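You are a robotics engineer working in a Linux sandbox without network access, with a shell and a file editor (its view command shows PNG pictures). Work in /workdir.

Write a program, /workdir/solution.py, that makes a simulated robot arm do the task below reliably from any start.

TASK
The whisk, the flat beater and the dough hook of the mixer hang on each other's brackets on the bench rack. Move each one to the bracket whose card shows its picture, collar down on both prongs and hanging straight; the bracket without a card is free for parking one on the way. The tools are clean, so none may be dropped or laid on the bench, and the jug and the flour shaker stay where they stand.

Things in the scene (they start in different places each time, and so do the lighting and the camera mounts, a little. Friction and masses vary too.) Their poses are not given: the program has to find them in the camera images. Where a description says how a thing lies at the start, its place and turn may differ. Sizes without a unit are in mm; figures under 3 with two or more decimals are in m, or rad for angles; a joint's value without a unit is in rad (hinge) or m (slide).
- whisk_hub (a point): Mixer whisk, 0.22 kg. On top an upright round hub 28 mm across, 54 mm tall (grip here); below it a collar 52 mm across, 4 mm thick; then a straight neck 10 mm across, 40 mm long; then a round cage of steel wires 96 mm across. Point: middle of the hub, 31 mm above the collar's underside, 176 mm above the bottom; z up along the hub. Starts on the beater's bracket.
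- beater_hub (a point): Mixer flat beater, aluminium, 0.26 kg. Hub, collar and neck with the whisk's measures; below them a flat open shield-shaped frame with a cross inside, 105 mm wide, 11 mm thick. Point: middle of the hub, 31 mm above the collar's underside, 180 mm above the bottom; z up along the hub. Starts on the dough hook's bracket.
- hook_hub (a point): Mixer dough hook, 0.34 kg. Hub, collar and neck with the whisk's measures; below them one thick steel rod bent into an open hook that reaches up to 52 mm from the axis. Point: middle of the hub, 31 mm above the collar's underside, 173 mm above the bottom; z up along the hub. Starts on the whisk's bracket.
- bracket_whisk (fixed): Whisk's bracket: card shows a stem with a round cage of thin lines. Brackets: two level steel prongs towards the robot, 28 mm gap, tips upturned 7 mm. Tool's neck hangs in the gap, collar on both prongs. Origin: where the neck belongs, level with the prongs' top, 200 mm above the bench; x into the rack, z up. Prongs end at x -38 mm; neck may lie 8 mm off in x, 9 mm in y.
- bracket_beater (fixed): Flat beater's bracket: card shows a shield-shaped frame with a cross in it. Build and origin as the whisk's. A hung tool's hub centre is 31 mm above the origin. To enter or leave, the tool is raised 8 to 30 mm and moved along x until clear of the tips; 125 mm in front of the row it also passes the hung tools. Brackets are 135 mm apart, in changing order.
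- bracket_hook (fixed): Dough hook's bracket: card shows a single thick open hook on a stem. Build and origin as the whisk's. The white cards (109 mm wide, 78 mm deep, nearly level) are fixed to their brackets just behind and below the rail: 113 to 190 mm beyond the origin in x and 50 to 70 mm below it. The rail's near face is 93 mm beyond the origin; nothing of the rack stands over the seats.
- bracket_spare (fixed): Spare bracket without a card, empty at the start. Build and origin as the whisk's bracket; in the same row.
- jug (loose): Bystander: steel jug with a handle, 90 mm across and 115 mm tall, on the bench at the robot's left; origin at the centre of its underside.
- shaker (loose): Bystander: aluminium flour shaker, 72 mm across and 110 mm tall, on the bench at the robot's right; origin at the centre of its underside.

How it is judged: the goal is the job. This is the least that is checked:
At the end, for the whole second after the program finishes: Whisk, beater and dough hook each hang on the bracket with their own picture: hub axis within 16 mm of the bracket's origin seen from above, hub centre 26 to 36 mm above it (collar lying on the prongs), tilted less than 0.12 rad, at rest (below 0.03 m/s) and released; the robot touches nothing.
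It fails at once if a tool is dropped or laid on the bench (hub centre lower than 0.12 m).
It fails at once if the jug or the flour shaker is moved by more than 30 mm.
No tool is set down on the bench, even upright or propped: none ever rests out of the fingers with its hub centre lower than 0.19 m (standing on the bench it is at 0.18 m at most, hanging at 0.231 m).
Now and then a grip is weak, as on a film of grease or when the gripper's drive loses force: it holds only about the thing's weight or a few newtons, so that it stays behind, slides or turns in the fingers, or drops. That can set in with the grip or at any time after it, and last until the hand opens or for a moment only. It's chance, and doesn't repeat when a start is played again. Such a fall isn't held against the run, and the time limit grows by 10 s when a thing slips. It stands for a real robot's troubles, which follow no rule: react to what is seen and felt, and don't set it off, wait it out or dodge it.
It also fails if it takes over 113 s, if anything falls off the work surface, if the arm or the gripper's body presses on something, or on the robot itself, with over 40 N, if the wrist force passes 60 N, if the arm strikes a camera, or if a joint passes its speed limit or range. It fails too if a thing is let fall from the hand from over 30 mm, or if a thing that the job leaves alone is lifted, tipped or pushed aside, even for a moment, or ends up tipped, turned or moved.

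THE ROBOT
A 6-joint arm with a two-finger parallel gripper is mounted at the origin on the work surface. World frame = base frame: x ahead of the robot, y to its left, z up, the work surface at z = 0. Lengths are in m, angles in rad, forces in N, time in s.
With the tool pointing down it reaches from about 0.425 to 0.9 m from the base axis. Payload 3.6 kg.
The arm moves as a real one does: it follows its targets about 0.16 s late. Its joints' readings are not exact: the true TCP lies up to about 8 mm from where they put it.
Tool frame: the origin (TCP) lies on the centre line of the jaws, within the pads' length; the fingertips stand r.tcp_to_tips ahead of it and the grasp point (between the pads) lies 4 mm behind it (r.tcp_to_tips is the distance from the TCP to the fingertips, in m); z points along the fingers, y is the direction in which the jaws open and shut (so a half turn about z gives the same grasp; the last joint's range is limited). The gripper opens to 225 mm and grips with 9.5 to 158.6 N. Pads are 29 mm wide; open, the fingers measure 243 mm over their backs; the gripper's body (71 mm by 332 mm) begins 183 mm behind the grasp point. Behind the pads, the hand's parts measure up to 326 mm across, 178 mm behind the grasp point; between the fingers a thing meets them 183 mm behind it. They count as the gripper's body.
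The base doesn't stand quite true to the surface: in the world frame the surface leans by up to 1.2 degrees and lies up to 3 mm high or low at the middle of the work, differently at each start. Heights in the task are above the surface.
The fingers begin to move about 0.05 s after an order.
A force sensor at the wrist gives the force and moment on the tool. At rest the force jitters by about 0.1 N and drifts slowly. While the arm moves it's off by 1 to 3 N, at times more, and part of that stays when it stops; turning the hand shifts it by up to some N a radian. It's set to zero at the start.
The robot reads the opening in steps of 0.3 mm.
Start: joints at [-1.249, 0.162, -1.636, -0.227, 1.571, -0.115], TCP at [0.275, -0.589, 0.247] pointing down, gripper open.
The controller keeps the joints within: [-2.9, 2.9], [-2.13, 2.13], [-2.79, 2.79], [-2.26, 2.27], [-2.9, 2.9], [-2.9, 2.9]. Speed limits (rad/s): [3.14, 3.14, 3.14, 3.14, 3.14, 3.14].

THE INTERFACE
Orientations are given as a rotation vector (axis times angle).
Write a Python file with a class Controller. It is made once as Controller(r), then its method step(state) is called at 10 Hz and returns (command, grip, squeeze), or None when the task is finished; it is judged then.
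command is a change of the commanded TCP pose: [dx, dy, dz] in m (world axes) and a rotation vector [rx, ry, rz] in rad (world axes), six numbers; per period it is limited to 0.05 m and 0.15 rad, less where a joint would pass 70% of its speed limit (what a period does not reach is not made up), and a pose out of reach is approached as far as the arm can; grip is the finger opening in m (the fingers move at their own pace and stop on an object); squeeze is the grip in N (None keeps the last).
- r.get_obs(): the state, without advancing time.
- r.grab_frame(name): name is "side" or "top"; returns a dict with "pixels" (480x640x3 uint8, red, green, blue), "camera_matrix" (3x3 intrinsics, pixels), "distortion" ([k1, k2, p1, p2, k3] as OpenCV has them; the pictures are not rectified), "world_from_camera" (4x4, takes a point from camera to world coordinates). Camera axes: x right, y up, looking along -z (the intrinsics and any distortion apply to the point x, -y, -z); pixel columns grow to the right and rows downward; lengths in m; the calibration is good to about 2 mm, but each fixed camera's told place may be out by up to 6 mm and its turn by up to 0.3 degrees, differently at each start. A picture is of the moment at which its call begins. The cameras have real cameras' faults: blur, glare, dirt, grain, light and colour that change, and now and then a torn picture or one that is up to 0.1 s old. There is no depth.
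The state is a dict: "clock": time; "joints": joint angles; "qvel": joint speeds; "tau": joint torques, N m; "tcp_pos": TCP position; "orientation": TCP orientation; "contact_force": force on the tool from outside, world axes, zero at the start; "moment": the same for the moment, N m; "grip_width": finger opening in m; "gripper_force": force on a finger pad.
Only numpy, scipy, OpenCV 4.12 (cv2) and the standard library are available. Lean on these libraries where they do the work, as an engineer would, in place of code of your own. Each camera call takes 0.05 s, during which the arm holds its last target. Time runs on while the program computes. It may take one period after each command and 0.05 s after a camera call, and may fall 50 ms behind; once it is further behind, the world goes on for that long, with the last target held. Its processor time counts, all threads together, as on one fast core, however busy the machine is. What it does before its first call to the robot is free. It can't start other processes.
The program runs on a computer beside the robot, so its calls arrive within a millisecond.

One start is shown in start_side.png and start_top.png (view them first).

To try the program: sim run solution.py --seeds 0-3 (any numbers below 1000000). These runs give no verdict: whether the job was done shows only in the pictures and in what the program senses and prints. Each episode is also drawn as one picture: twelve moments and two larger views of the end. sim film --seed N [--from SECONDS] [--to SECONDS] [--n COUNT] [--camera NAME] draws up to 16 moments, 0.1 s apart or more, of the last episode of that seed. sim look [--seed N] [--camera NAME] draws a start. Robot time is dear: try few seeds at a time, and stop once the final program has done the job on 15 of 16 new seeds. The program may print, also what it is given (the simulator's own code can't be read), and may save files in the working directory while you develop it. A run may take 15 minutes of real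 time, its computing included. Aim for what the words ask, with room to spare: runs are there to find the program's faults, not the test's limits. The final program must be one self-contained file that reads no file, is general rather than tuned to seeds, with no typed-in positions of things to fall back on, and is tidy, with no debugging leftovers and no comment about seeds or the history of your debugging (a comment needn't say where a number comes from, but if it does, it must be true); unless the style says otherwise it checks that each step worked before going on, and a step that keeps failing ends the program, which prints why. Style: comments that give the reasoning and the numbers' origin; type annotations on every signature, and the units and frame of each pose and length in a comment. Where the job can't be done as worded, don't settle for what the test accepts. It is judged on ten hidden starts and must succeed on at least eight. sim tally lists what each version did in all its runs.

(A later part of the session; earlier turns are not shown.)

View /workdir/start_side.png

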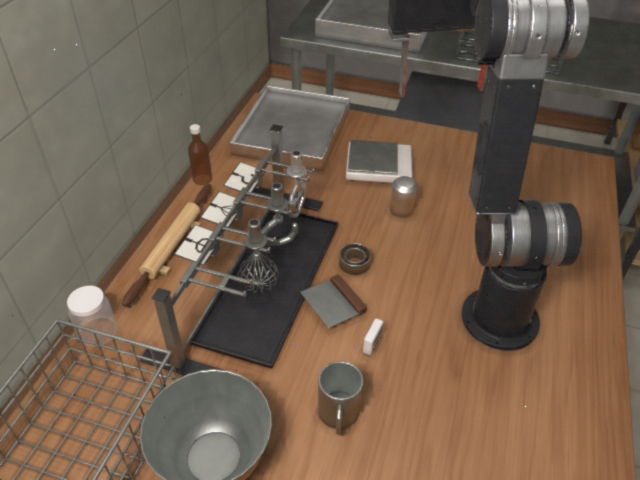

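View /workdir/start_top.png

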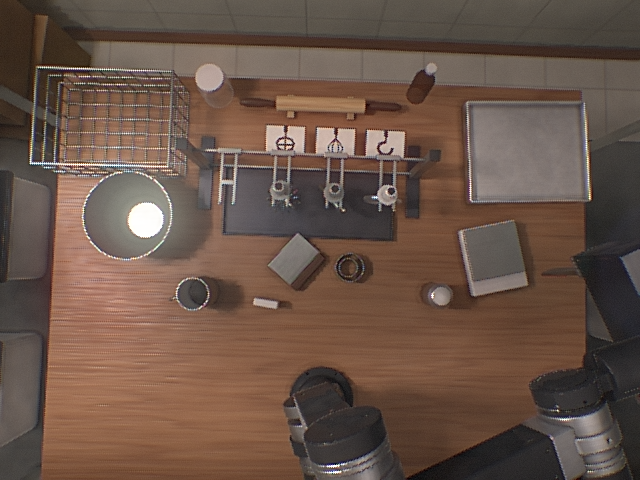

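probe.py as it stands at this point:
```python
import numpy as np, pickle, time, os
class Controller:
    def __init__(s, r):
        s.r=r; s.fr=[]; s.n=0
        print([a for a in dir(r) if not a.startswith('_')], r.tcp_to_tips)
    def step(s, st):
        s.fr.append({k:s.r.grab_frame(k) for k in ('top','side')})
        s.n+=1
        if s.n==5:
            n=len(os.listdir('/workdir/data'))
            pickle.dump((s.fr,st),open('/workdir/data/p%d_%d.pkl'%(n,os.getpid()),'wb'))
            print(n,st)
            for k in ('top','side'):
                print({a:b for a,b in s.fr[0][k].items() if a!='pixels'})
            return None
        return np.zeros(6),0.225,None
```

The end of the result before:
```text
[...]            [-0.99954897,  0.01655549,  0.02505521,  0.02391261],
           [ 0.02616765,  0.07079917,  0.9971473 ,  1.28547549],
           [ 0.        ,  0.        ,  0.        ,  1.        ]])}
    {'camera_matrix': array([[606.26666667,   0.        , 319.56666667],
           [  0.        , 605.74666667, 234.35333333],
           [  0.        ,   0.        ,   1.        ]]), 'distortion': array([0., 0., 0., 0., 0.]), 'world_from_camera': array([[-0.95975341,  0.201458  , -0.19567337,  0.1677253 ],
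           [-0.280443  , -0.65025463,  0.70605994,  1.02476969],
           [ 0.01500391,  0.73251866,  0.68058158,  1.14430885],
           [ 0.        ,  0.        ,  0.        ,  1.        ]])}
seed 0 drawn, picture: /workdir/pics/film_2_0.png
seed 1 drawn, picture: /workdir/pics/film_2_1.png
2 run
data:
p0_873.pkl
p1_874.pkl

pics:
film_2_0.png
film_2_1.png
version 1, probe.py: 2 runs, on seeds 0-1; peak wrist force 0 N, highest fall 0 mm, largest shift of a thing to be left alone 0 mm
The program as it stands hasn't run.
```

```bash
cd /workdir; sim run probe.py --seeds 2-15 | grep -c ran; cat > v.py <<'E'
import pickle,glob,cv2,numpy as np
def load(n): return pickle.load(open(glob.glob(f'data/p{n}_*.pkl')[0],'rb'))
if __name__=='__main__':
  fr,_=load(0)
  out=[]
  for k,(x,y) in (('top',(185,100)),('side',(120,110))):
    m=np.median([f[k]['pixels'] for f in fr],0).astype(np.uint8)[...,::-1]
    c=m[y:y+(160 if k=='top' else 270),x:x+270]
    cv2.imwrite(f'z_{k}.png',cv2.resize(c,None,fx=5 if k=='top' else 4.5,fy=5 if k=='top' else 4.5,interpolation=cv2.INTER_CUBIC))
E
python3 v.py; ls data
```

View /workdir/z_top.png

View /workdir/z_side.png

View /workdir/pics/film_2_0.png

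```text
14
p0_873.pkl
p10_6736.pkl
p11_6851.pkl
p12_6854.pkl
p13_6857.pkl
p14_8611.pkl
p15_8707.pkl
p1_874.pkl
p2_3047.pkl
p3_3050.pkl
p4_3053.pkl
p5_3052.pkl
p6_4971.pkl
p7_4995.pkl
p8_5001.pkl
p9_4998.pkl
```

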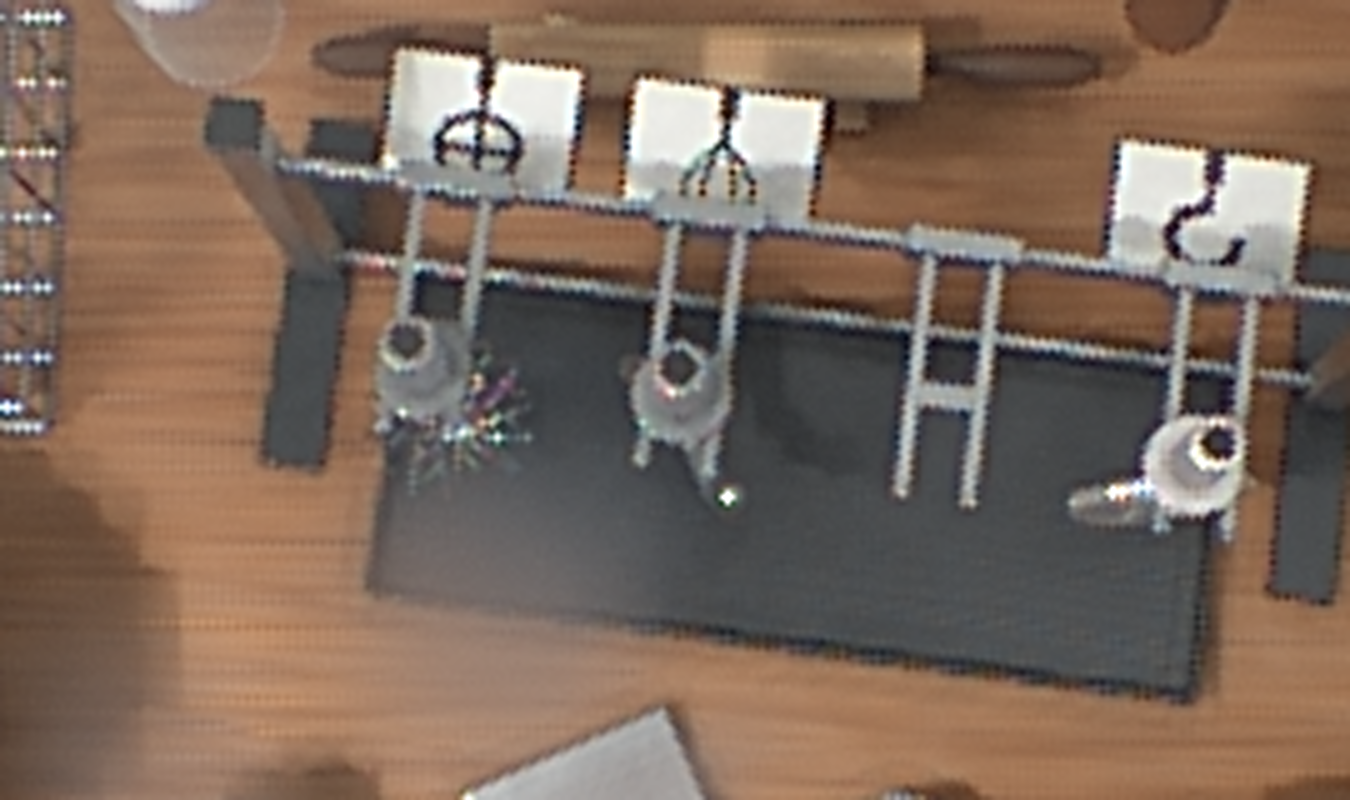

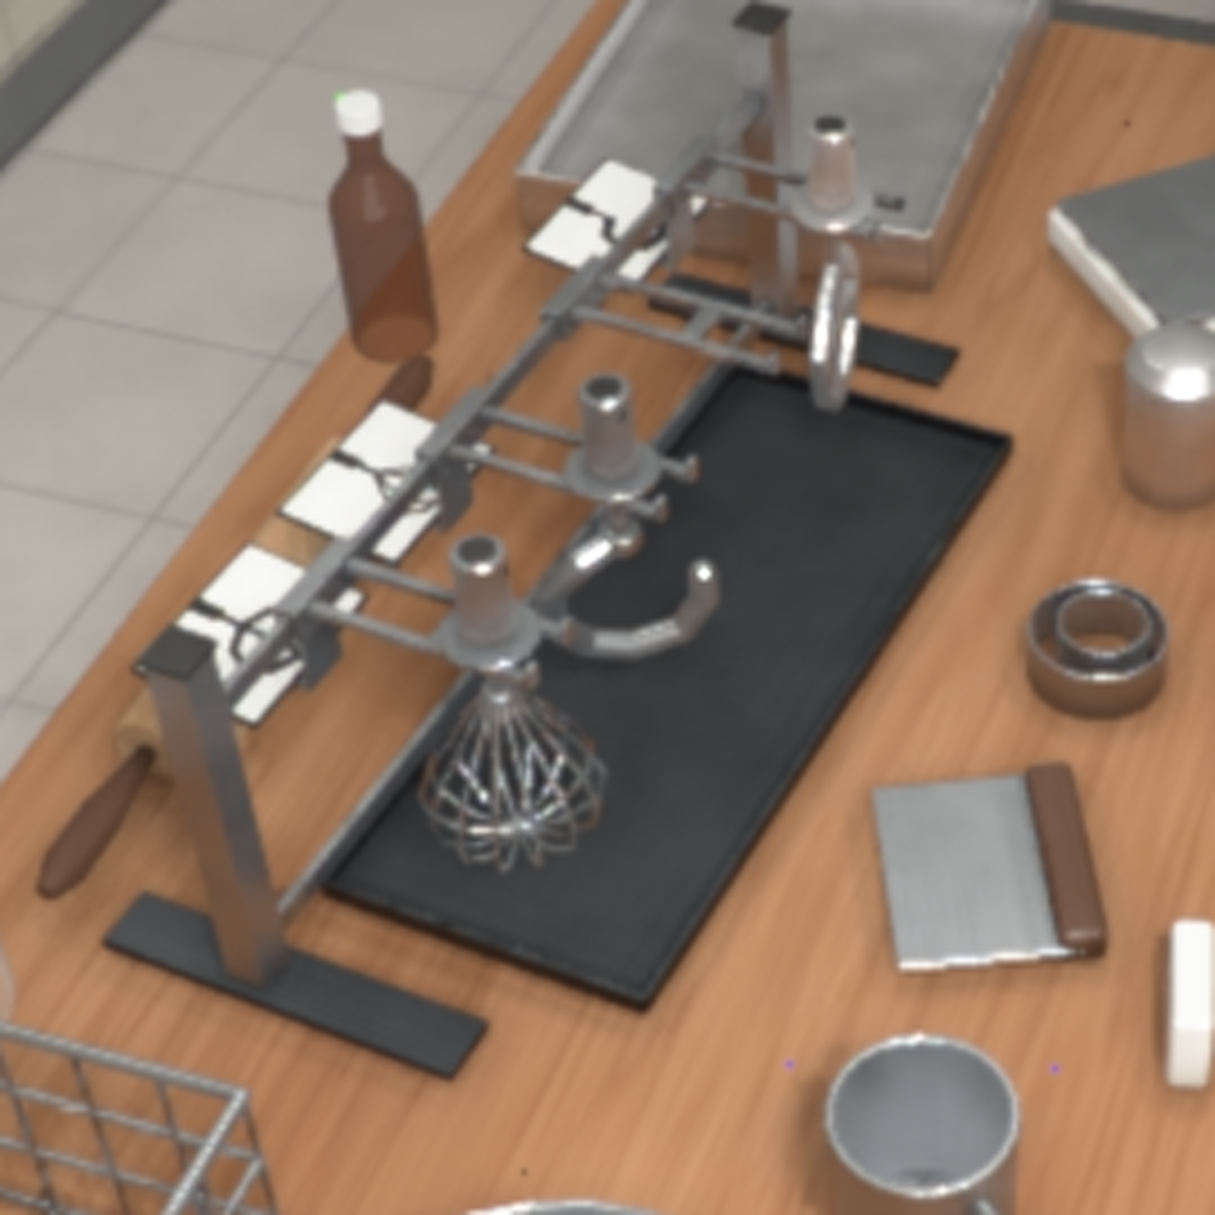

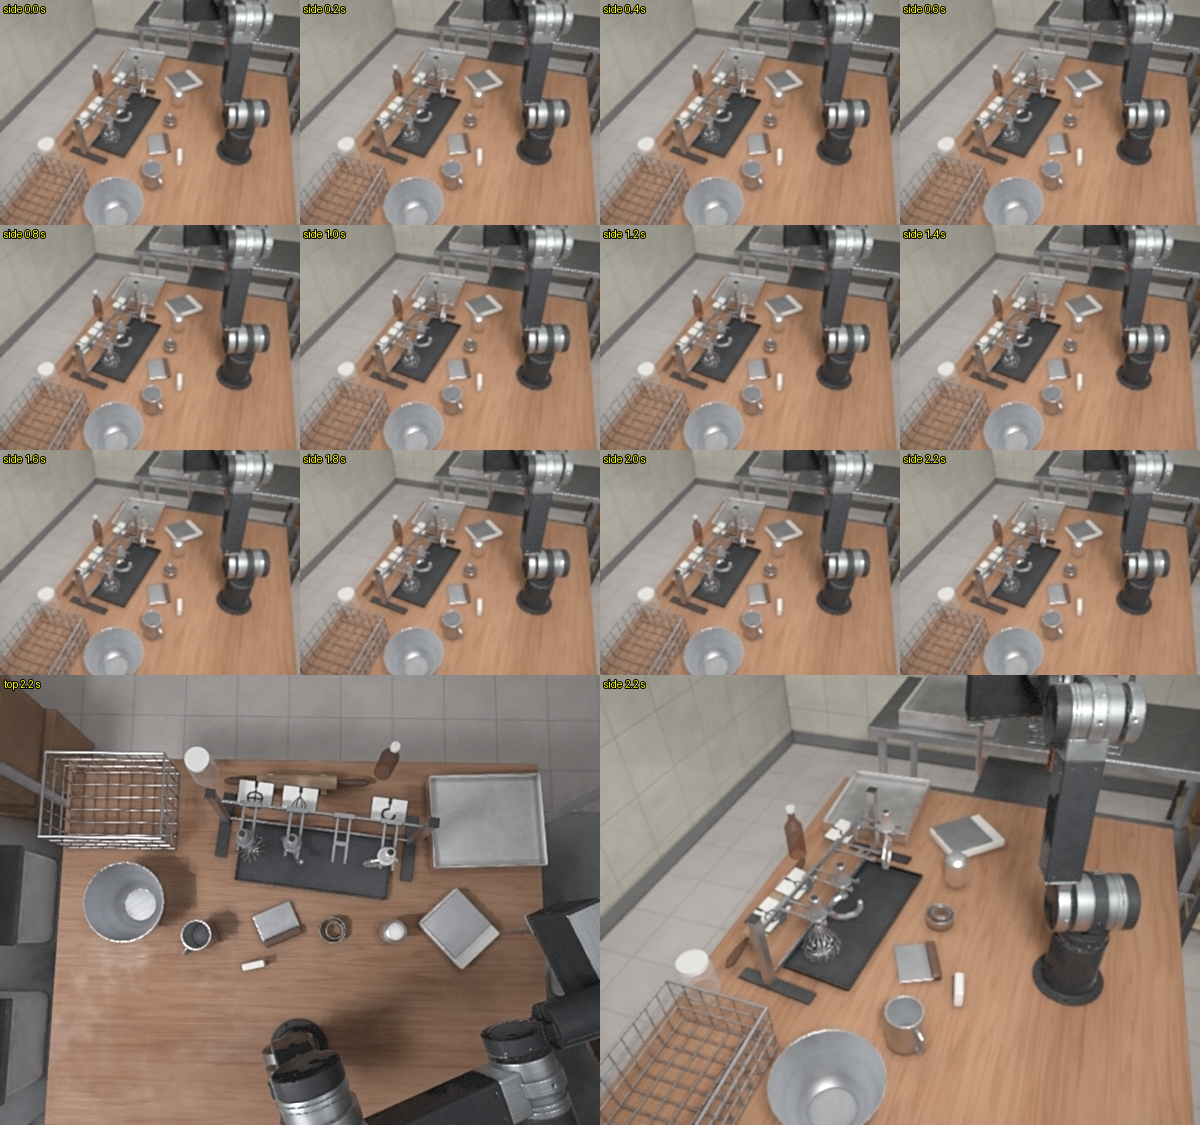

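```bash
cd /workdir; cat > v2.py <<'E'
from v import *
def proj(f,P):
    T=np.linalg.inv(f['world_from_camera']); c=(P.reshape(-1,3)@T[:3,:3].T+T[:3,3])*[1,-1,-1]
    return cv2.projectPoints(c,np.zeros(3),np.zeros(3),f['camera_matrix'],f['distortion'])[0].reshape(P.shape[:-1]+(2,)).astype(np.float32)
if __name__=='__main__':
  X,Y=np.meshgrid(np.arange(.87,.42,-.0015),np.arange(.4,-.4,-.0015),indexing='ij')
  t=[];s=[]
  for n in range(16):
    fr,_=load(n)
    m=np.median([f['top']['pixels'] for f in fr],0).astype(np.uint8)[...,::-1]
    uv=proj(fr[0]['top'],np.dstack([X,Y,0*X+.2]))
    t.append(cv2.remap(m,uv,None,cv2.INTER_CUBIC))
    m=np.median([f['side']['pixels'] for f in fr],0).astype(np.uint8)[...,::-1]
    s.append(cv2.resize(m[90:400,100:400],None,fx=1.4,fy=1.4))
  cv2.imwrite('z_top.png',np.vstack([np.hstack(t[i:i+3]) for i in range(0,15,3)]))
  cv2.imwrite('z_side.png',np.vstack([np.hstack(s[i:i+4]) for i in range(0,16,4)]))
E
python3 v2.py
```

View /workdir/z_top.png

View /workdir/z_side.png

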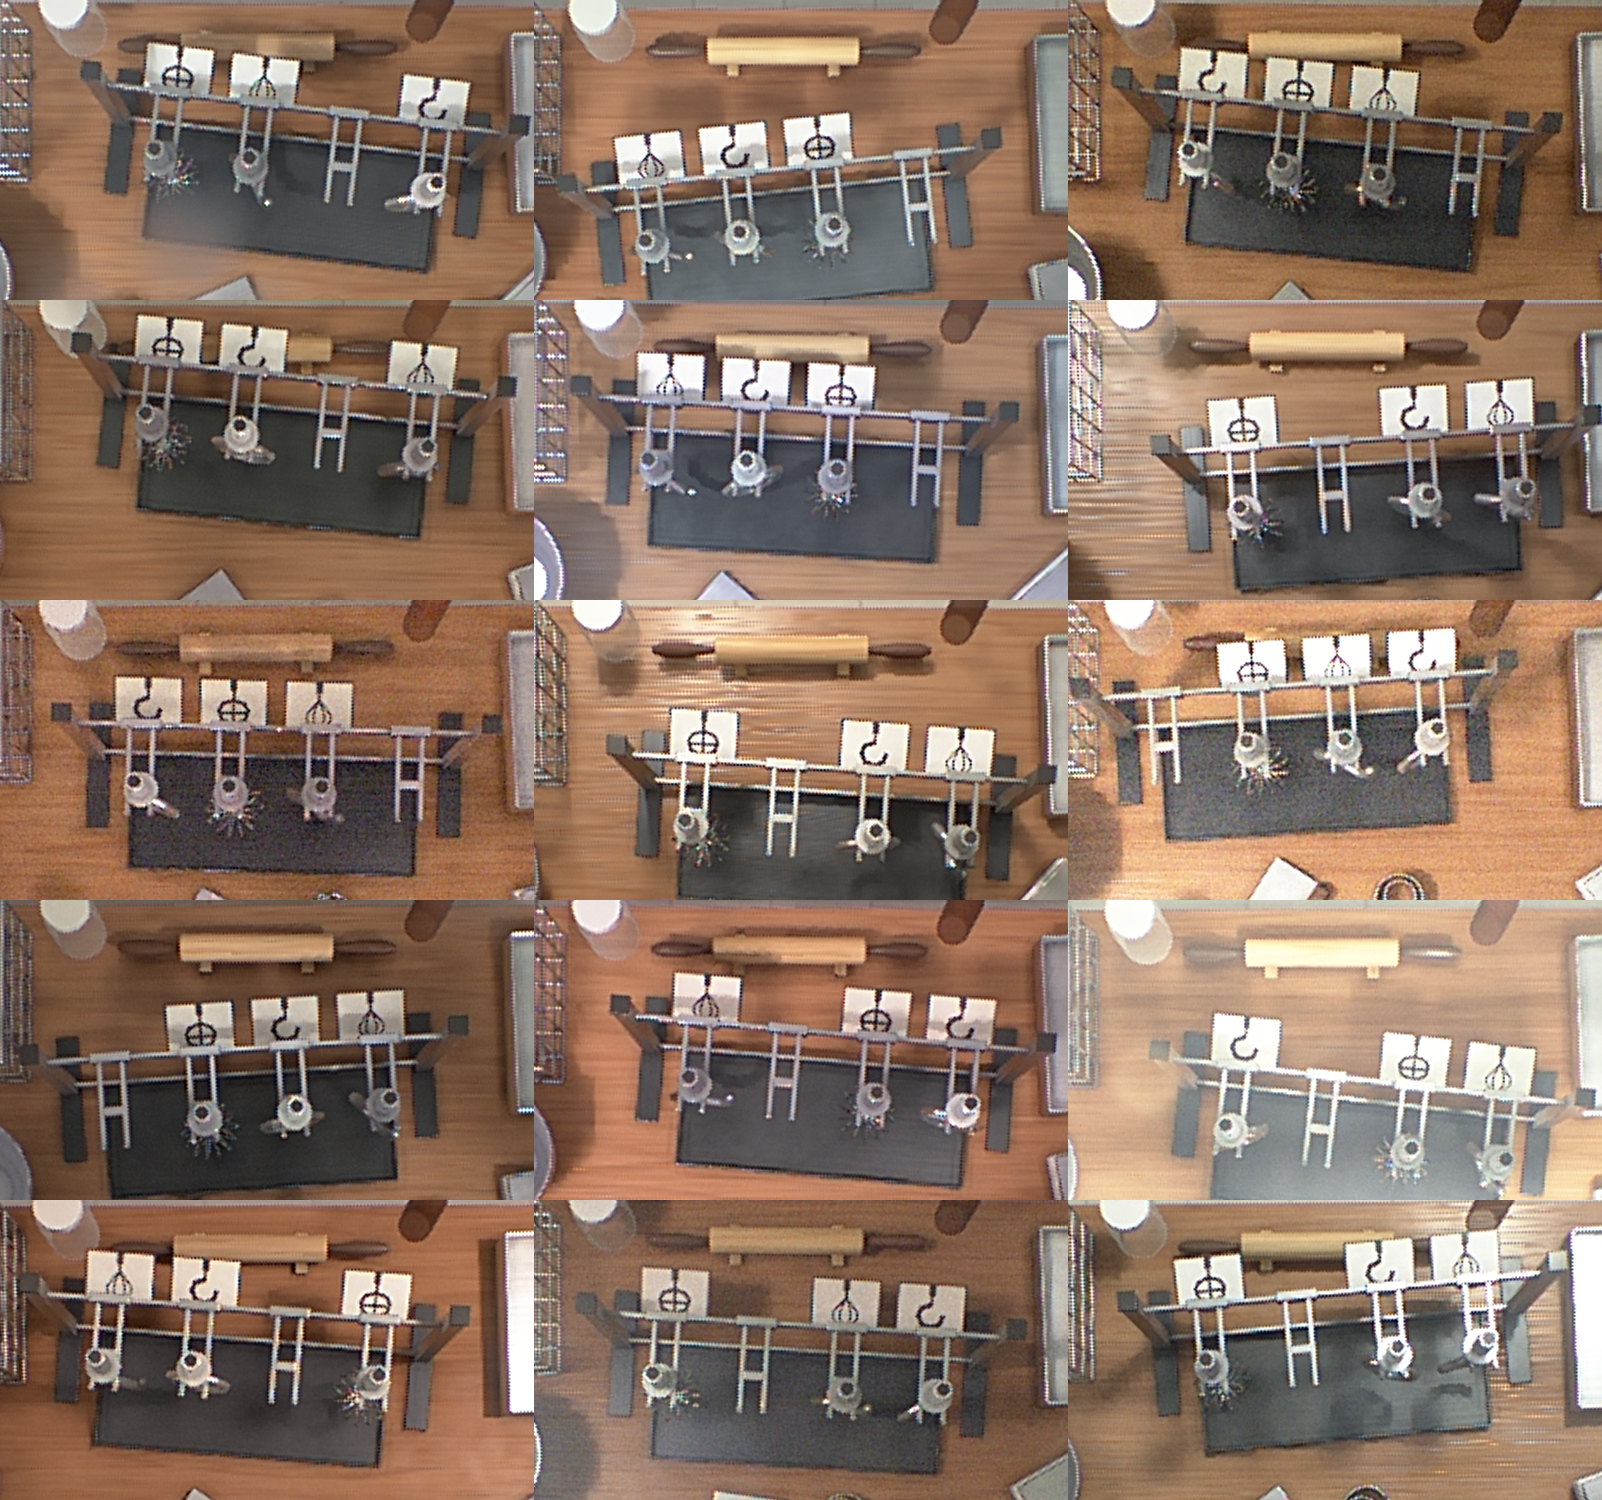

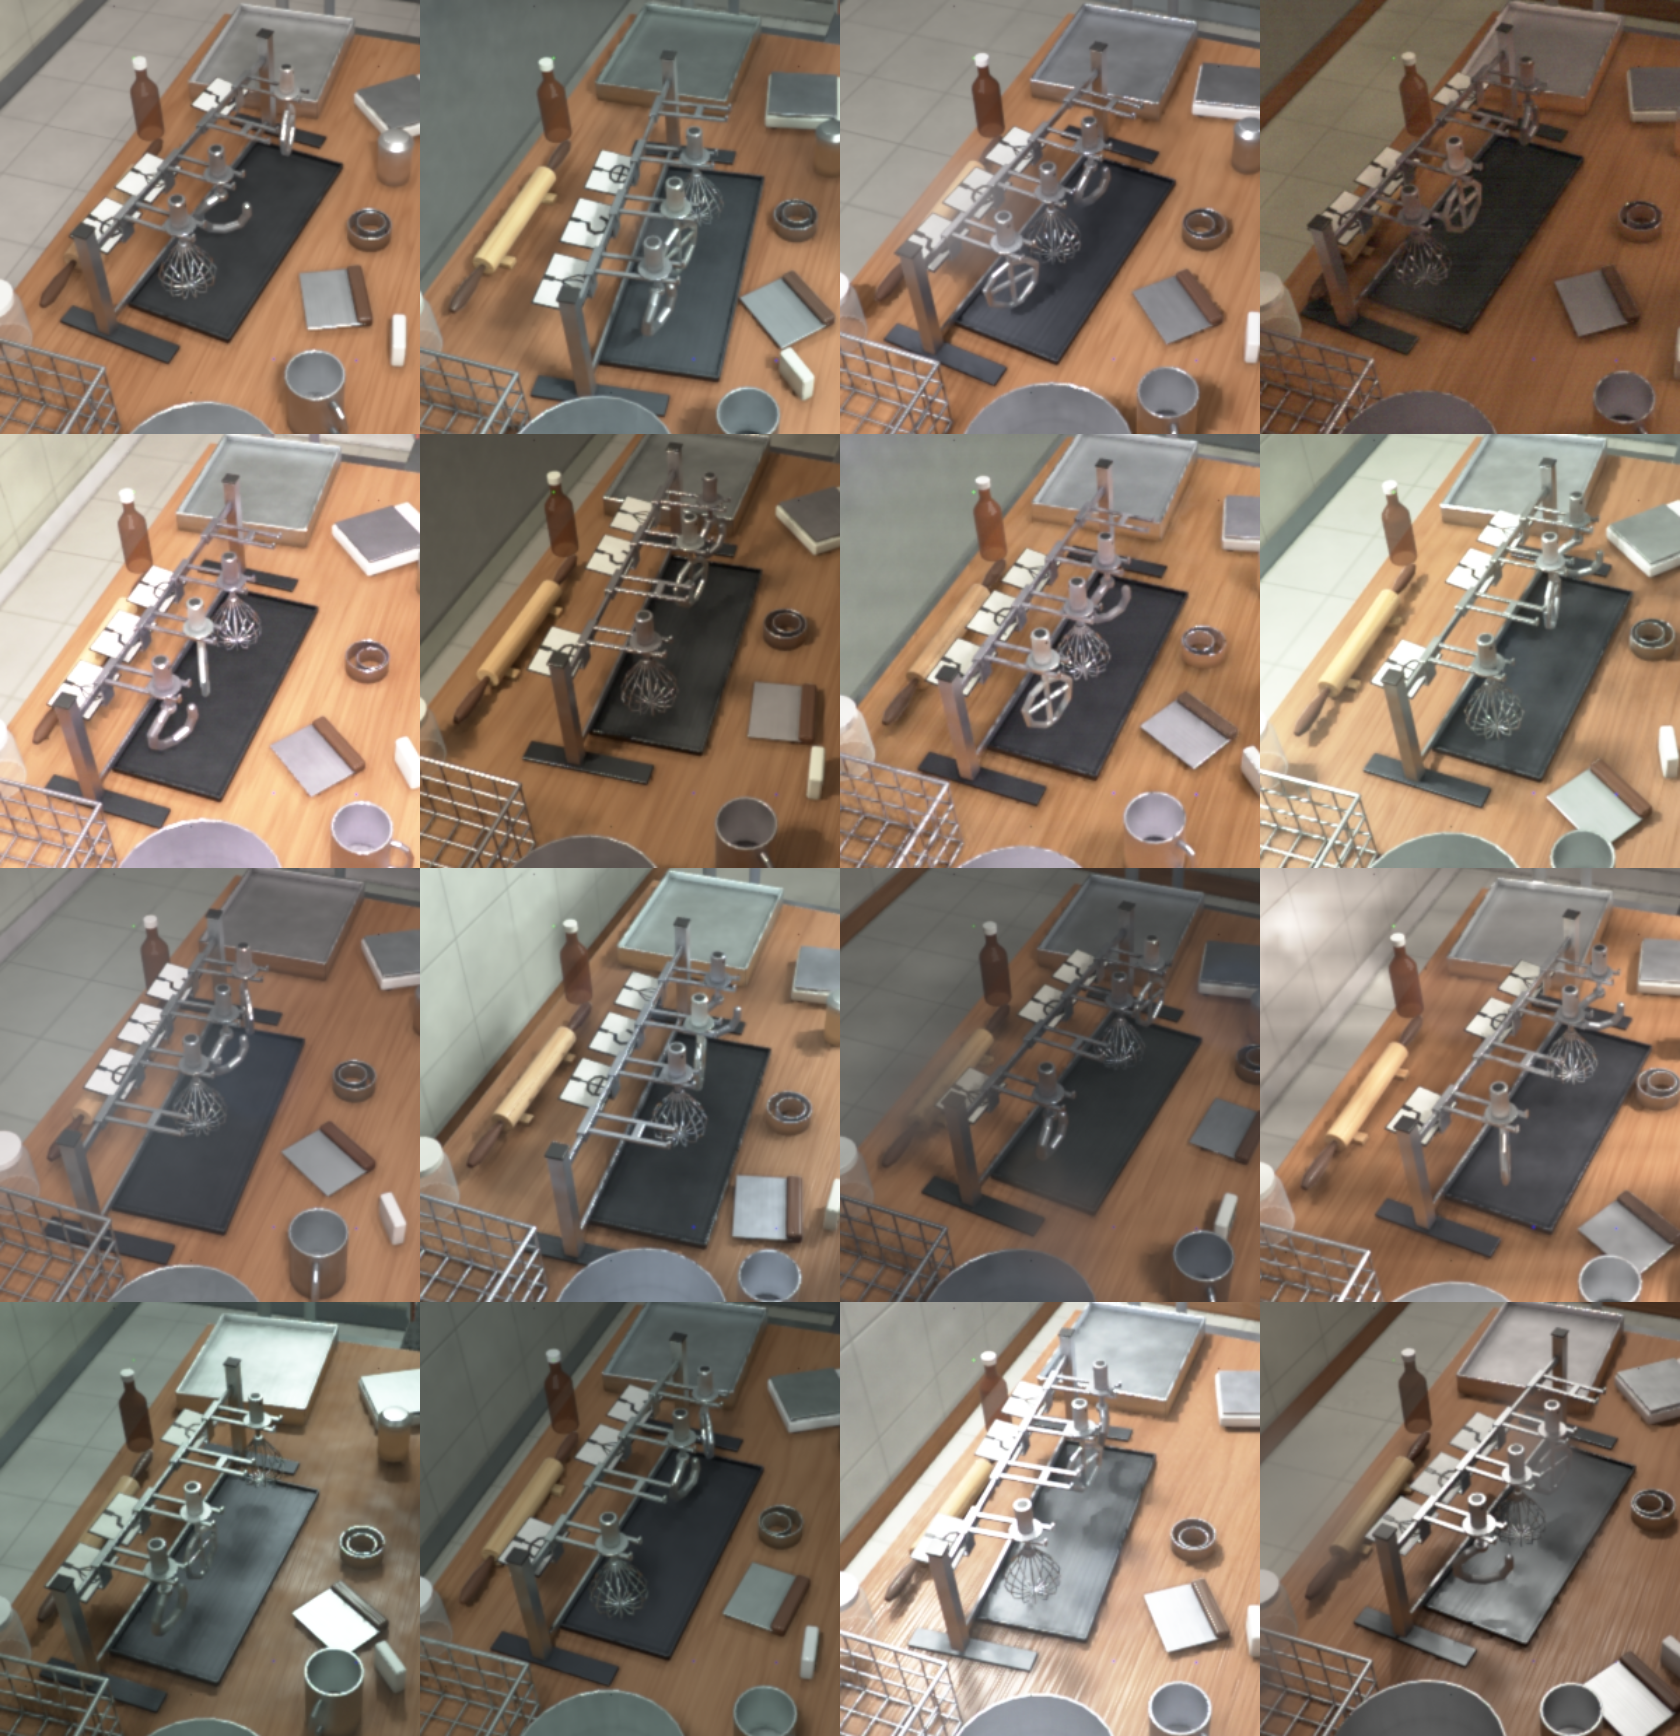

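```bash
cd /workdir; cat > vis.py <<'E'
import numpy as np, cv2, time
from scipy import optimize, ndimage
from scipy.spatial.transform import Rotation as Rot
from v import load
SLOT_Y=0.135*np.array([1.5,.5,-.5,-1.5])
class View:
    def __init__(s,frames):
        f=frames[0]; s.K=f['camera_matrix']; s.D=f['distortion']; s.T=f['world_from_camera']
        s.rgb=np.median([f['pixels'] for f in frames],0).astype(np.float32)
        s.steel=cv2.GaussianBlur(s.rgb[...,1:].mean(2),(0,0),0.6)
    def px(s,P):
        c=((P-s.T[:3,3])@s.T[:3,:3])*[1,-1,-1]
        x=c[...,0]/c[...,2]; y=c[...,1]/c[...,2]; r=x*x+y*y; k1,k2,p1,p2,k3=s.D
        g=1+r*(k1+r*(k2+r*k3))
        return np.stack([s.K[0,0]*(x*g+2*p1*x*y+p2*(r+2*x*x))+s.K[0,2], s.K[1,1]*(y*g+p1*(r+2*y*y)+2*p2*x*y)+s.K[1,2]],-1)
    def sample(s,P,im=None):
        return cv2.remap(s.steel if im is None else im,s.px(P).astype(np.float32),None,cv2.INTER_CUBIC,borderMode=cv2.BORDER_REPLICATE)
def grid(x0,x1,y0,y1,z,st):
    X,Y=np.meshgrid(np.arange(x0,x1,st),np.arange(y0,y1,st),indexing='ij'); return np.dstack([X,Y,0*X+z])
def coarse(v):
    st=.002
    G=grid(-.05,.13,-.26,.26,0,st); x,y=G[...,0],G[...,1]
    dy=np.min(np.abs(y[...,None]-SLOT_Y),-1)
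    t=((np.abs(dy-.018)<.004)&(x>.03)&(x<.095))|(np.abs(x-.098)<.004)
    t=cv2.GaussianBlur(t.astype(np.float32),(0,0),1); t=t-cv2.GaussianBlur(t,(0,0),3)
    W=grid(.35,.95,-.5,.5,.2,st); best=(-1,)
    for a in np.arange(-.3,.301,.02):
        R=Rot.from_rotvec([0,0,a]).as_matrix(); P=W@R.T
        im=np.log(v.sample(P).clip(0)+10); im=np.tanh(5*(im-cv2.GaussianBlur(im,(0,0),3)))
        m=cv2.matchTemplate(im,t,cv2.TM_CCOEFF_NORMED); _,sc,_,(j,i)=cv2.minMaxLoc(m)
        if sc>best[0]: best=(sc,P[i,j]-R@G[0,0],a)
    return best
if __name__=='__main__':
  acc=[];acc2=[]
  for n in range(16):
    fr,_=load(n); v=View([f['top'] for f in fr]); t0=time.time(); sc,o,a=coarse(v); print(n,round(sc,2),o.round(3),round(a,2),time.time()-t0)
    R=Rot.from_rotvec([0,0,a]).as_matrix()
    acc.append(v.sample(grid(-.1,.22,-.35,.35,0,.0005)@R.T+o,v.rgb))
    acc2.append(v.sample(grid(-.35,.05,-.45,.45,-.1,.002)@R.T+o,v.rgb)[::-1,::-1,::-1])
  cv2.imwrite('z_top.png',np.mean(acc,0)[::-1,::-1,::-1])
  for im in acc2: cv2.rectangle(im:=im,(0,0),(0,0),0) if 0 else None
  acc2=[np.ascontiguousarray(i) for i in acc2]
  for im in acc2:
    for y in SLOT_Y[[0,3]]: cv2.circle(im,(int((.45-y)/.002),int((.05+.125)/.002)),26,(0,255,0))
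  cv2.imwrite('z_side.png',np.vstack([np.hstack(acc2[i:i+4]) for i in range(0,16,4)]))
E
python3 vis.py
```

View /workdir/z_top.png

View /workdir/z_side.png

```text
0 0.57 [ 0.566 -0.038  0.2  ] -0.12 0.7813930511474609
1 0.5 [0.489 0.019 0.2  ] 0.1 0.6617279052734375
2 0.45 [0.564 0.012 0.2  ] -0.1 0.5017666816711426
3 0.53 [ 0.611 -0.023  0.2  ] -0.1 0.4968690872192383
4 0.51 [0.566 0.016 0.2  ] -0.06 0.5025253295898438
5 0.51 [ 0.531 -0.068  0.2  ] 0.06 0.43333959579467773
6 0.48 [ 0.54  -0.011  0.2  ] -0.02 0.4439699649810791
7 0.52 [ 0.487 -0.037  0.2  ] -0.06 0.5062236785888672
8 0.43 [0.6   0.052 0.2  ] 0.06 0.48488712310791016
9 0.52 [0.513 0.025 0.2  ] 0.06 0.5120909214019775
10 0.51 [ 0.533 -0.037  0.2  ] -0.08 0.59139084815979
11 0.53 [ 0.473 -0.039  0.2  ] -0.12 0.552819013595581
12 0.52 [0.565 0.045 0.2  ] -0.08 0.5343797206878662
13 0.54 [0.549 0.007 0.2  ] -0.06 0.5221455097198486
14 0.51 [ 0.593 -0.023  0.2  ] 0.1 0.5385434627532959
15 0.49 [ 0.521 -0.039  0.2  ] -0.12 0.508798360824585
[ WARN:0@14.291] global loadsave.cpp:1063 imwrite_ Unsupported depth image for selected encoder is fallbacked to CV_8U.
```

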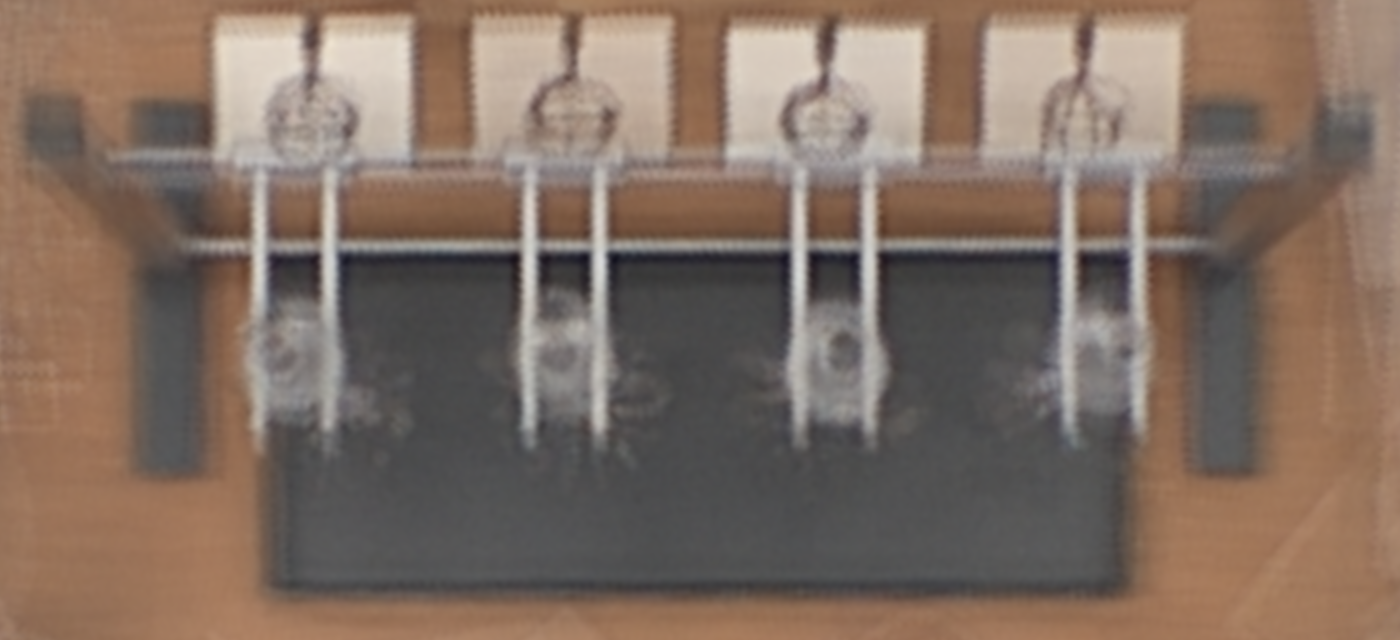

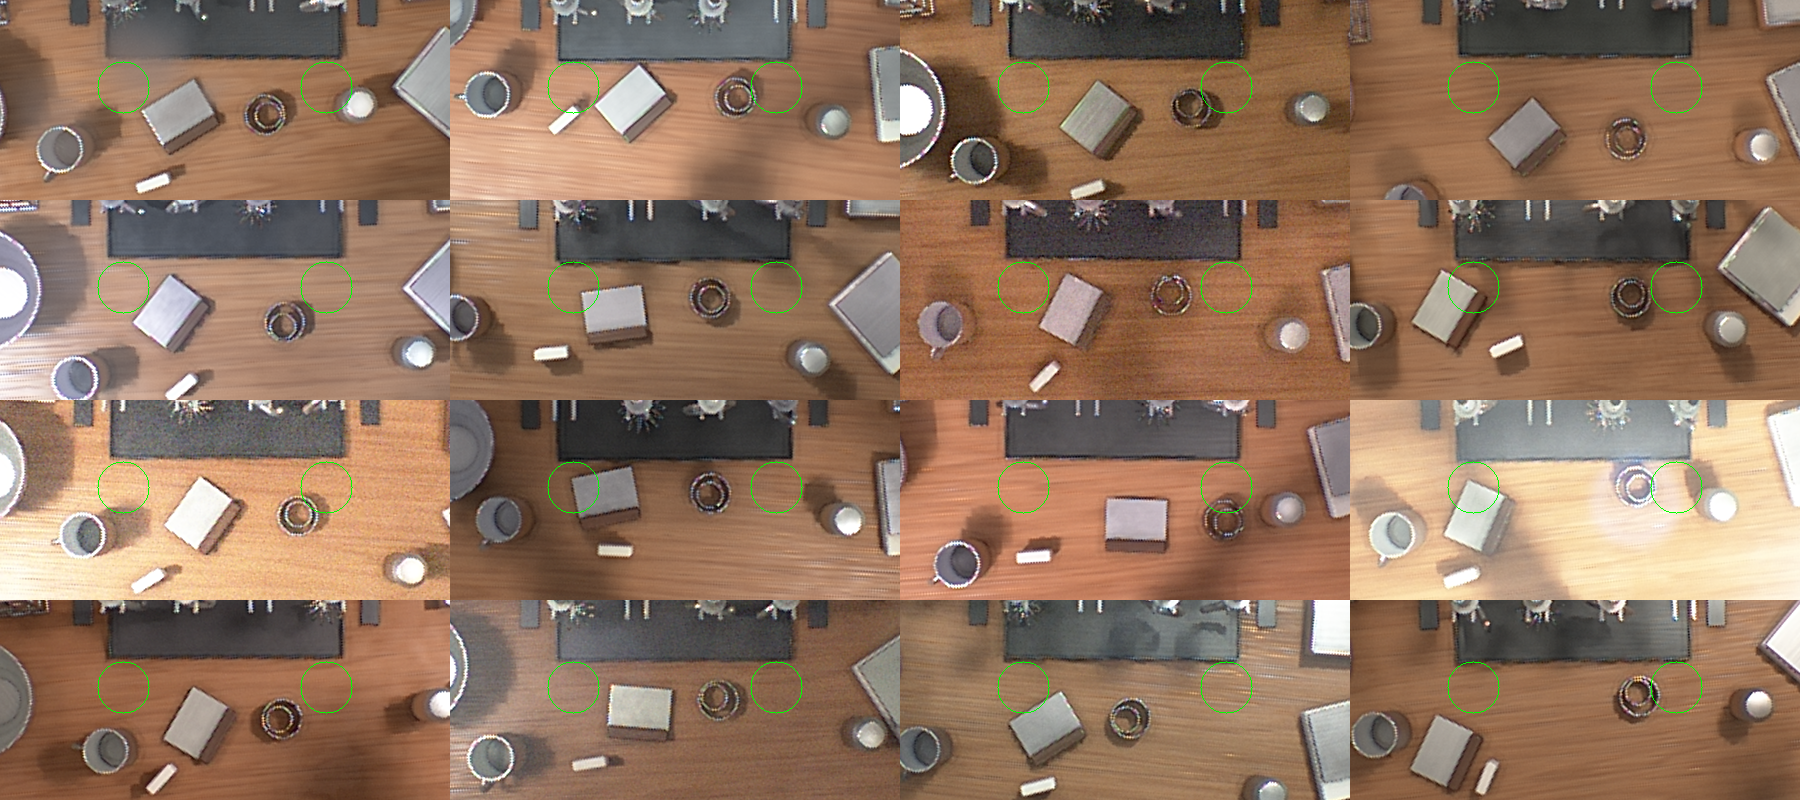

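```bash
cd /workdir; cat > vis2.py <<'E'
from vis import *
def band(im,s): return im-cv2.GaussianBlur(im,(0,0),s)
def coarse(v):
    st=.003
    G=grid(-.05,.215,-.28,.28,0,st); x,y=G[...,0],G[...,1]
    dy=np.min(np.abs(y[...,None]-SLOT_Y),-1)
    t1=(np.exp(-.5*((dy-.017)/.004)**2)*((x>-.038)&(x<.093))).astype(np.float32); t1=band(t1,2)
    t2=band(((dy<.0545)&(x>.125)&(x<.19)).astype(np.float32),6)
    W=grid(.33,1.0,-.48,.48,0,st); best=(-1,)
    for a in np.arange(-.3,.301,.025):
        R=Rot.from_rotvec([0,0,a]).as_matrix(); P=W@R.T
        i1=np.tanh(5*band(np.log(v.sample(P+[0,0,.2]).clip(0)+10),2))
        i2=band(v.sample(P+[0,0,.14]),6)
        m=cv2.matchTemplate(i1,t1,cv2.TM_CCOEFF_NORMED)+cv2.matchTemplate(i2,t2,cv2.TM_CCOEFF_NORMED); _,sc,_,(j,i)=cv2.minMaxLoc(m)
        if sc>best[0]: best=(sc,P[i,j]-R@G[0,0]+[0,0,.2],a)
    return best
def W(p,P): return P@Rot.from_rotvec([0,0,p[3]]).as_matrix().T+p[:3]
def val(v,P):
    uv=v.px(P); return ndimage.map_coordinates(v.log,[uv[...,1],uv[...,0]],order=1,mode='nearest')
def fine(v,p,spare,CB=.018):
    pts=[];nrm=[]
    for k,y in enumerate(SLOT_Y):
        for x in np.arange(-.03 if k==spare else .05,.088,.003):
            for s in(-1,1): pts.append([x,y+s*.017,-.003]); nrm.append([0,.008,0])
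    for y in np.linspace(-.008,.008,25): pts.append([CB,SLOT_Y[spare]+y,-.003]); nrm.append([.009,0,0])
    pts=np.array(pts);nrm=np.array(nrm); Q=np.stack([pts,pts+nrm,pts-nrm])
    sc=np.array([.001,.001,.003,.004])
    def f(d):
        a=val(v,W(p+d*sc,Q)); return -np.tanh(2*(a[0]-(a[1]+a[2])/2)).mean()
    r=optimize.minimize(f,np.zeros(4),method='Nelder-Mead',options=dict(initial_simplex=np.vstack([np.zeros(4),2*np.eye(4)]),xatol=.05,fatol=1e-4))
    return p+r.x*sc,-r.fun
if __name__=='__main__':
  acc=[];sp=[];cards=[];hub=[];res=[]
  for n in range(16):
    fr,_=load(n); v=View([f['top'] for f in fr]); v.log=np.log(v.steel+10); t0=time.time(); sc,o,a=coarse(v); p=np.r_[o,a]
    cw=[np.percentile(v.sample(W(p,grid(.15,.185,y-.05,y+.05,-.06,.002)),v.rgb[...,2].copy()),40) for y in SLOT_Y]; s=int(np.argmin(cw))
    p2,q=fine(v,p,s); print(n,round(sc,2),p2.round(4),(p2-p).round(4),round(q,2),np.round(cw),round(time.time()-t0,2)); p=p2;res.append((p,s))
    acc.append(v.sample(W(p,grid(-.1,.22,-.35,.35,0,.0005)),v.rgb))
    sp.append(v.sample(W(p,grid(-.06,.12,SLOT_Y[s]-.05,SLOT_Y[s]+.05,-.003,.0005)),v.rgb)[::-1,::-1,::-1])
    cards.append(np.hstack([v.sample(W(p,grid(.1,.2,y-.06,y+.06,-.06,.001)),v.rgb)[::-1,::-1,::-1] for k,y in enumerate(SLOT_Y) if k!=s]))
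    hub.append(np.hstack([v.sample(W(p,grid(-.03,.03,y-.03,y+.03,.058,.0005)),v.rgb)[::-1,::-1,::-1] for k,y in enumerate(SLOT_Y) if k!=s]))
  import pickle; pickle.dump(res,open('res.pkl','wb'))
  u=lambda a:np.clip(a,0,255).astype(np.uint8)
  cv2.imwrite('z_top.png',u(np.hstack([np.mean(acc,0)[::-1,::-1,::-1],cv2.resize(np.mean(sp,0),(356,640))])))
  a=np.vstack([np.hstack(cards[i:i+4]) for i in range(0,16,4)]);b=np.vstack([np.hstack(hub[i:i+4]) for i in range(0,16,4)])
  w=min(a.shape[1],b.shape[1]); cv2.imwrite('z_side.png',u(np.vstack([a[:,:w],b[:,:w]])))
  m=np.mean(sp,0)[::-1,::-1,1]; print(m[::4,100].round()); print(m[::4,66].round()); print(m[250,::2].round())
E
python3 vis2.py
```

View /workdir/z_top.png

View /workdir/z_side.png

```text
0 0.64 [ 0.6117 -0.0431  0.2074 -0.1369] [ 0.0012 -0.0006  0.0074 -0.0119] 0.87 [222. 225.  59. 218.] 0.44
1 0.62 [0.5196 0.0208 0.1947 0.1163] [ 0.0002 -0.0001 -0.0053 -0.0087] 0.86 [241. 243. 240.  88.] 0.52
2 0.69 [ 0.6015  0.0061  0.2032 -0.0804] [-0.0072 -0.0002  0.0032  0.0196] 0.92 [191. 181. 177.  59.] 0.48
3 0.68 [ 0.6613 -0.0278  0.1962 -0.1175] [ 0.0019  0.0011 -0.0038 -0.0175] 0.89 [184. 188.  54. 186.] 0.43
4 0.67 [ 0.6044  0.0124  0.1941 -0.028 ] [-0.008  -0.     -0.0059  0.022 ] 0.84 [250. 248. 247.  81.] 0.35
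5 0.63 [ 0.5619 -0.0656  0.2026  0.0507] [-0.0047  0.0021  0.0026 -0.0243] 0.9 [239.  96. 231. 226.] 1.24
6 0.64 [ 0.5801 -0.0108  0.2019 -0.0256] [-0.0008 -0.0003  0.0019 -0.0006] 0.9 [177. 176. 173.  70.] 0.98
7 0.58 [ 0.4975 -0.0369  0.2009 -0.0684] [-0.0102  0.0026  0.0009 -0.0184] 0.77 [229.  98. 225. 223.] 0.54
8 0.63 [0.651  0.0541 0.1965 0.0729] [ 0.0061  0.0016 -0.0035 -0.0021] 0.8 [110. 254. 254. 253.] 0.43
9 0.63 [0.5482 0.0274 0.2017 0.0602] [-0.0023  0.0001  0.0017 -0.0148] 0.95 [ 57. 181. 178. 169.] 0.54
10 0.61 [ 0.5726 -0.0383  0.1986 -0.0924] [ 0.0019  0.0006 -0.0014 -0.0174] 0.83 [210.  82. 209. 207.] 0.46
11 0.62 [ 0.502  -0.0422  0.1971 -0.1167] [-0.0022  0.0014 -0.0029 -0.0167] 0.75 [252. 139. 253. 234.] 0.42
12 0.64 [ 0.6085  0.0411  0.2047 -0.0842] [-0.0012  0.0016  0.0047 -0.0092] 0.95 [190. 198.  65. 211.] 0.43
13 0.66 [ 0.5846  0.0049  0.2057 -0.0525] [-0.0003  0.0001  0.0057 -0.0025] 0.89 [176.  64. 164. 161.] 0.45
14 0.59 [ 0.6158 -0.0195  0.2047  0.0848] [-0.0094  0.0012  0.0047 -0.0152] 0.75 [223.  49. 235. 240.] 0.5
15 0.59 [ 0.5547 -0.0427  0.2003 -0.1063] [-0.0008 -0.0001  0.0003 -0.0063] 0.92 [193. 200. 207.  96.] 0.41
[ 82.  81.  82.  83.  82.  81.  81.  81.  79.  79.  80.  81.  79.  77.
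  79.  80.  79.  79.  78.  77.  78.  79.  77.  77.  77.  79.  79.  79.
  78.  78.  77.  76.  76.  70.  65.  83. 128. 176. 185. 180. 179. 179.
 145.  94.  62.  67.  76.  84.  89.  90.  89.  85.  83.  88.  90.  90.
  84.  80.  80.  88. 100. 107. 108. 102.  89.  85.  93.  95.  95.  95.
  96. 102. 109. 107.  92.  79.  95. 135. 168. 175. 175. 178. 173. 148.
 110.  90.  94. 107. 120. 123.]
[ 87.  87.  88.  87.  85.  87.  86.  84.  81.  78.  85. 117. 156. 170.
 171. 178. 184. 183. 190. 188. 188. 196. 202. 206. 209. 209. 207. 210.
 210. 209. 211. 209. 210. 211. 208. 207. 203. 200. 202. 197. 196. 199.
 197. 202. 208. 208. 210. 210. 210. 206. 208. 209. 207. 212. 208. 205.
 208. 203. 205. 206. 204. 204. 205. 205. 207. 206. 203. 204. 203. 203.
 205. 206. 206. 202. 200. 185. 163. 167. 181. 188. 191. 191. 191. 168.
 130. 112. 110. 116. 122. 122.]
[ 95.  97. 100. 103. 105. 105. 105. 106. 108. 111. 111. 109. 106. 106.
 107. 108. 108. 107. 107. 108. 110. 110. 108. 103.  97.  94.  95. 104.
 123. 152. 180. 199. 206. 205. 195. 174. 146. 120. 103.  97.  98. 100.
 102. 103. 105. 107. 109. 107. 105. 104. 106. 107. 106. 102.  99. 101.
 104. 103.  96.  87.  85.  89.  99. 117. 146. 178. 202. 213. 209. 197.
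 176. 146. 117.  96.  88.  87.  90.  92.  95.  98.  99.  98.  96.  96.
  99. 101.  99.  93.  91.  95. 101. 100.  94.  89.  91.  98. 102. 100.
  95.  96.]
```

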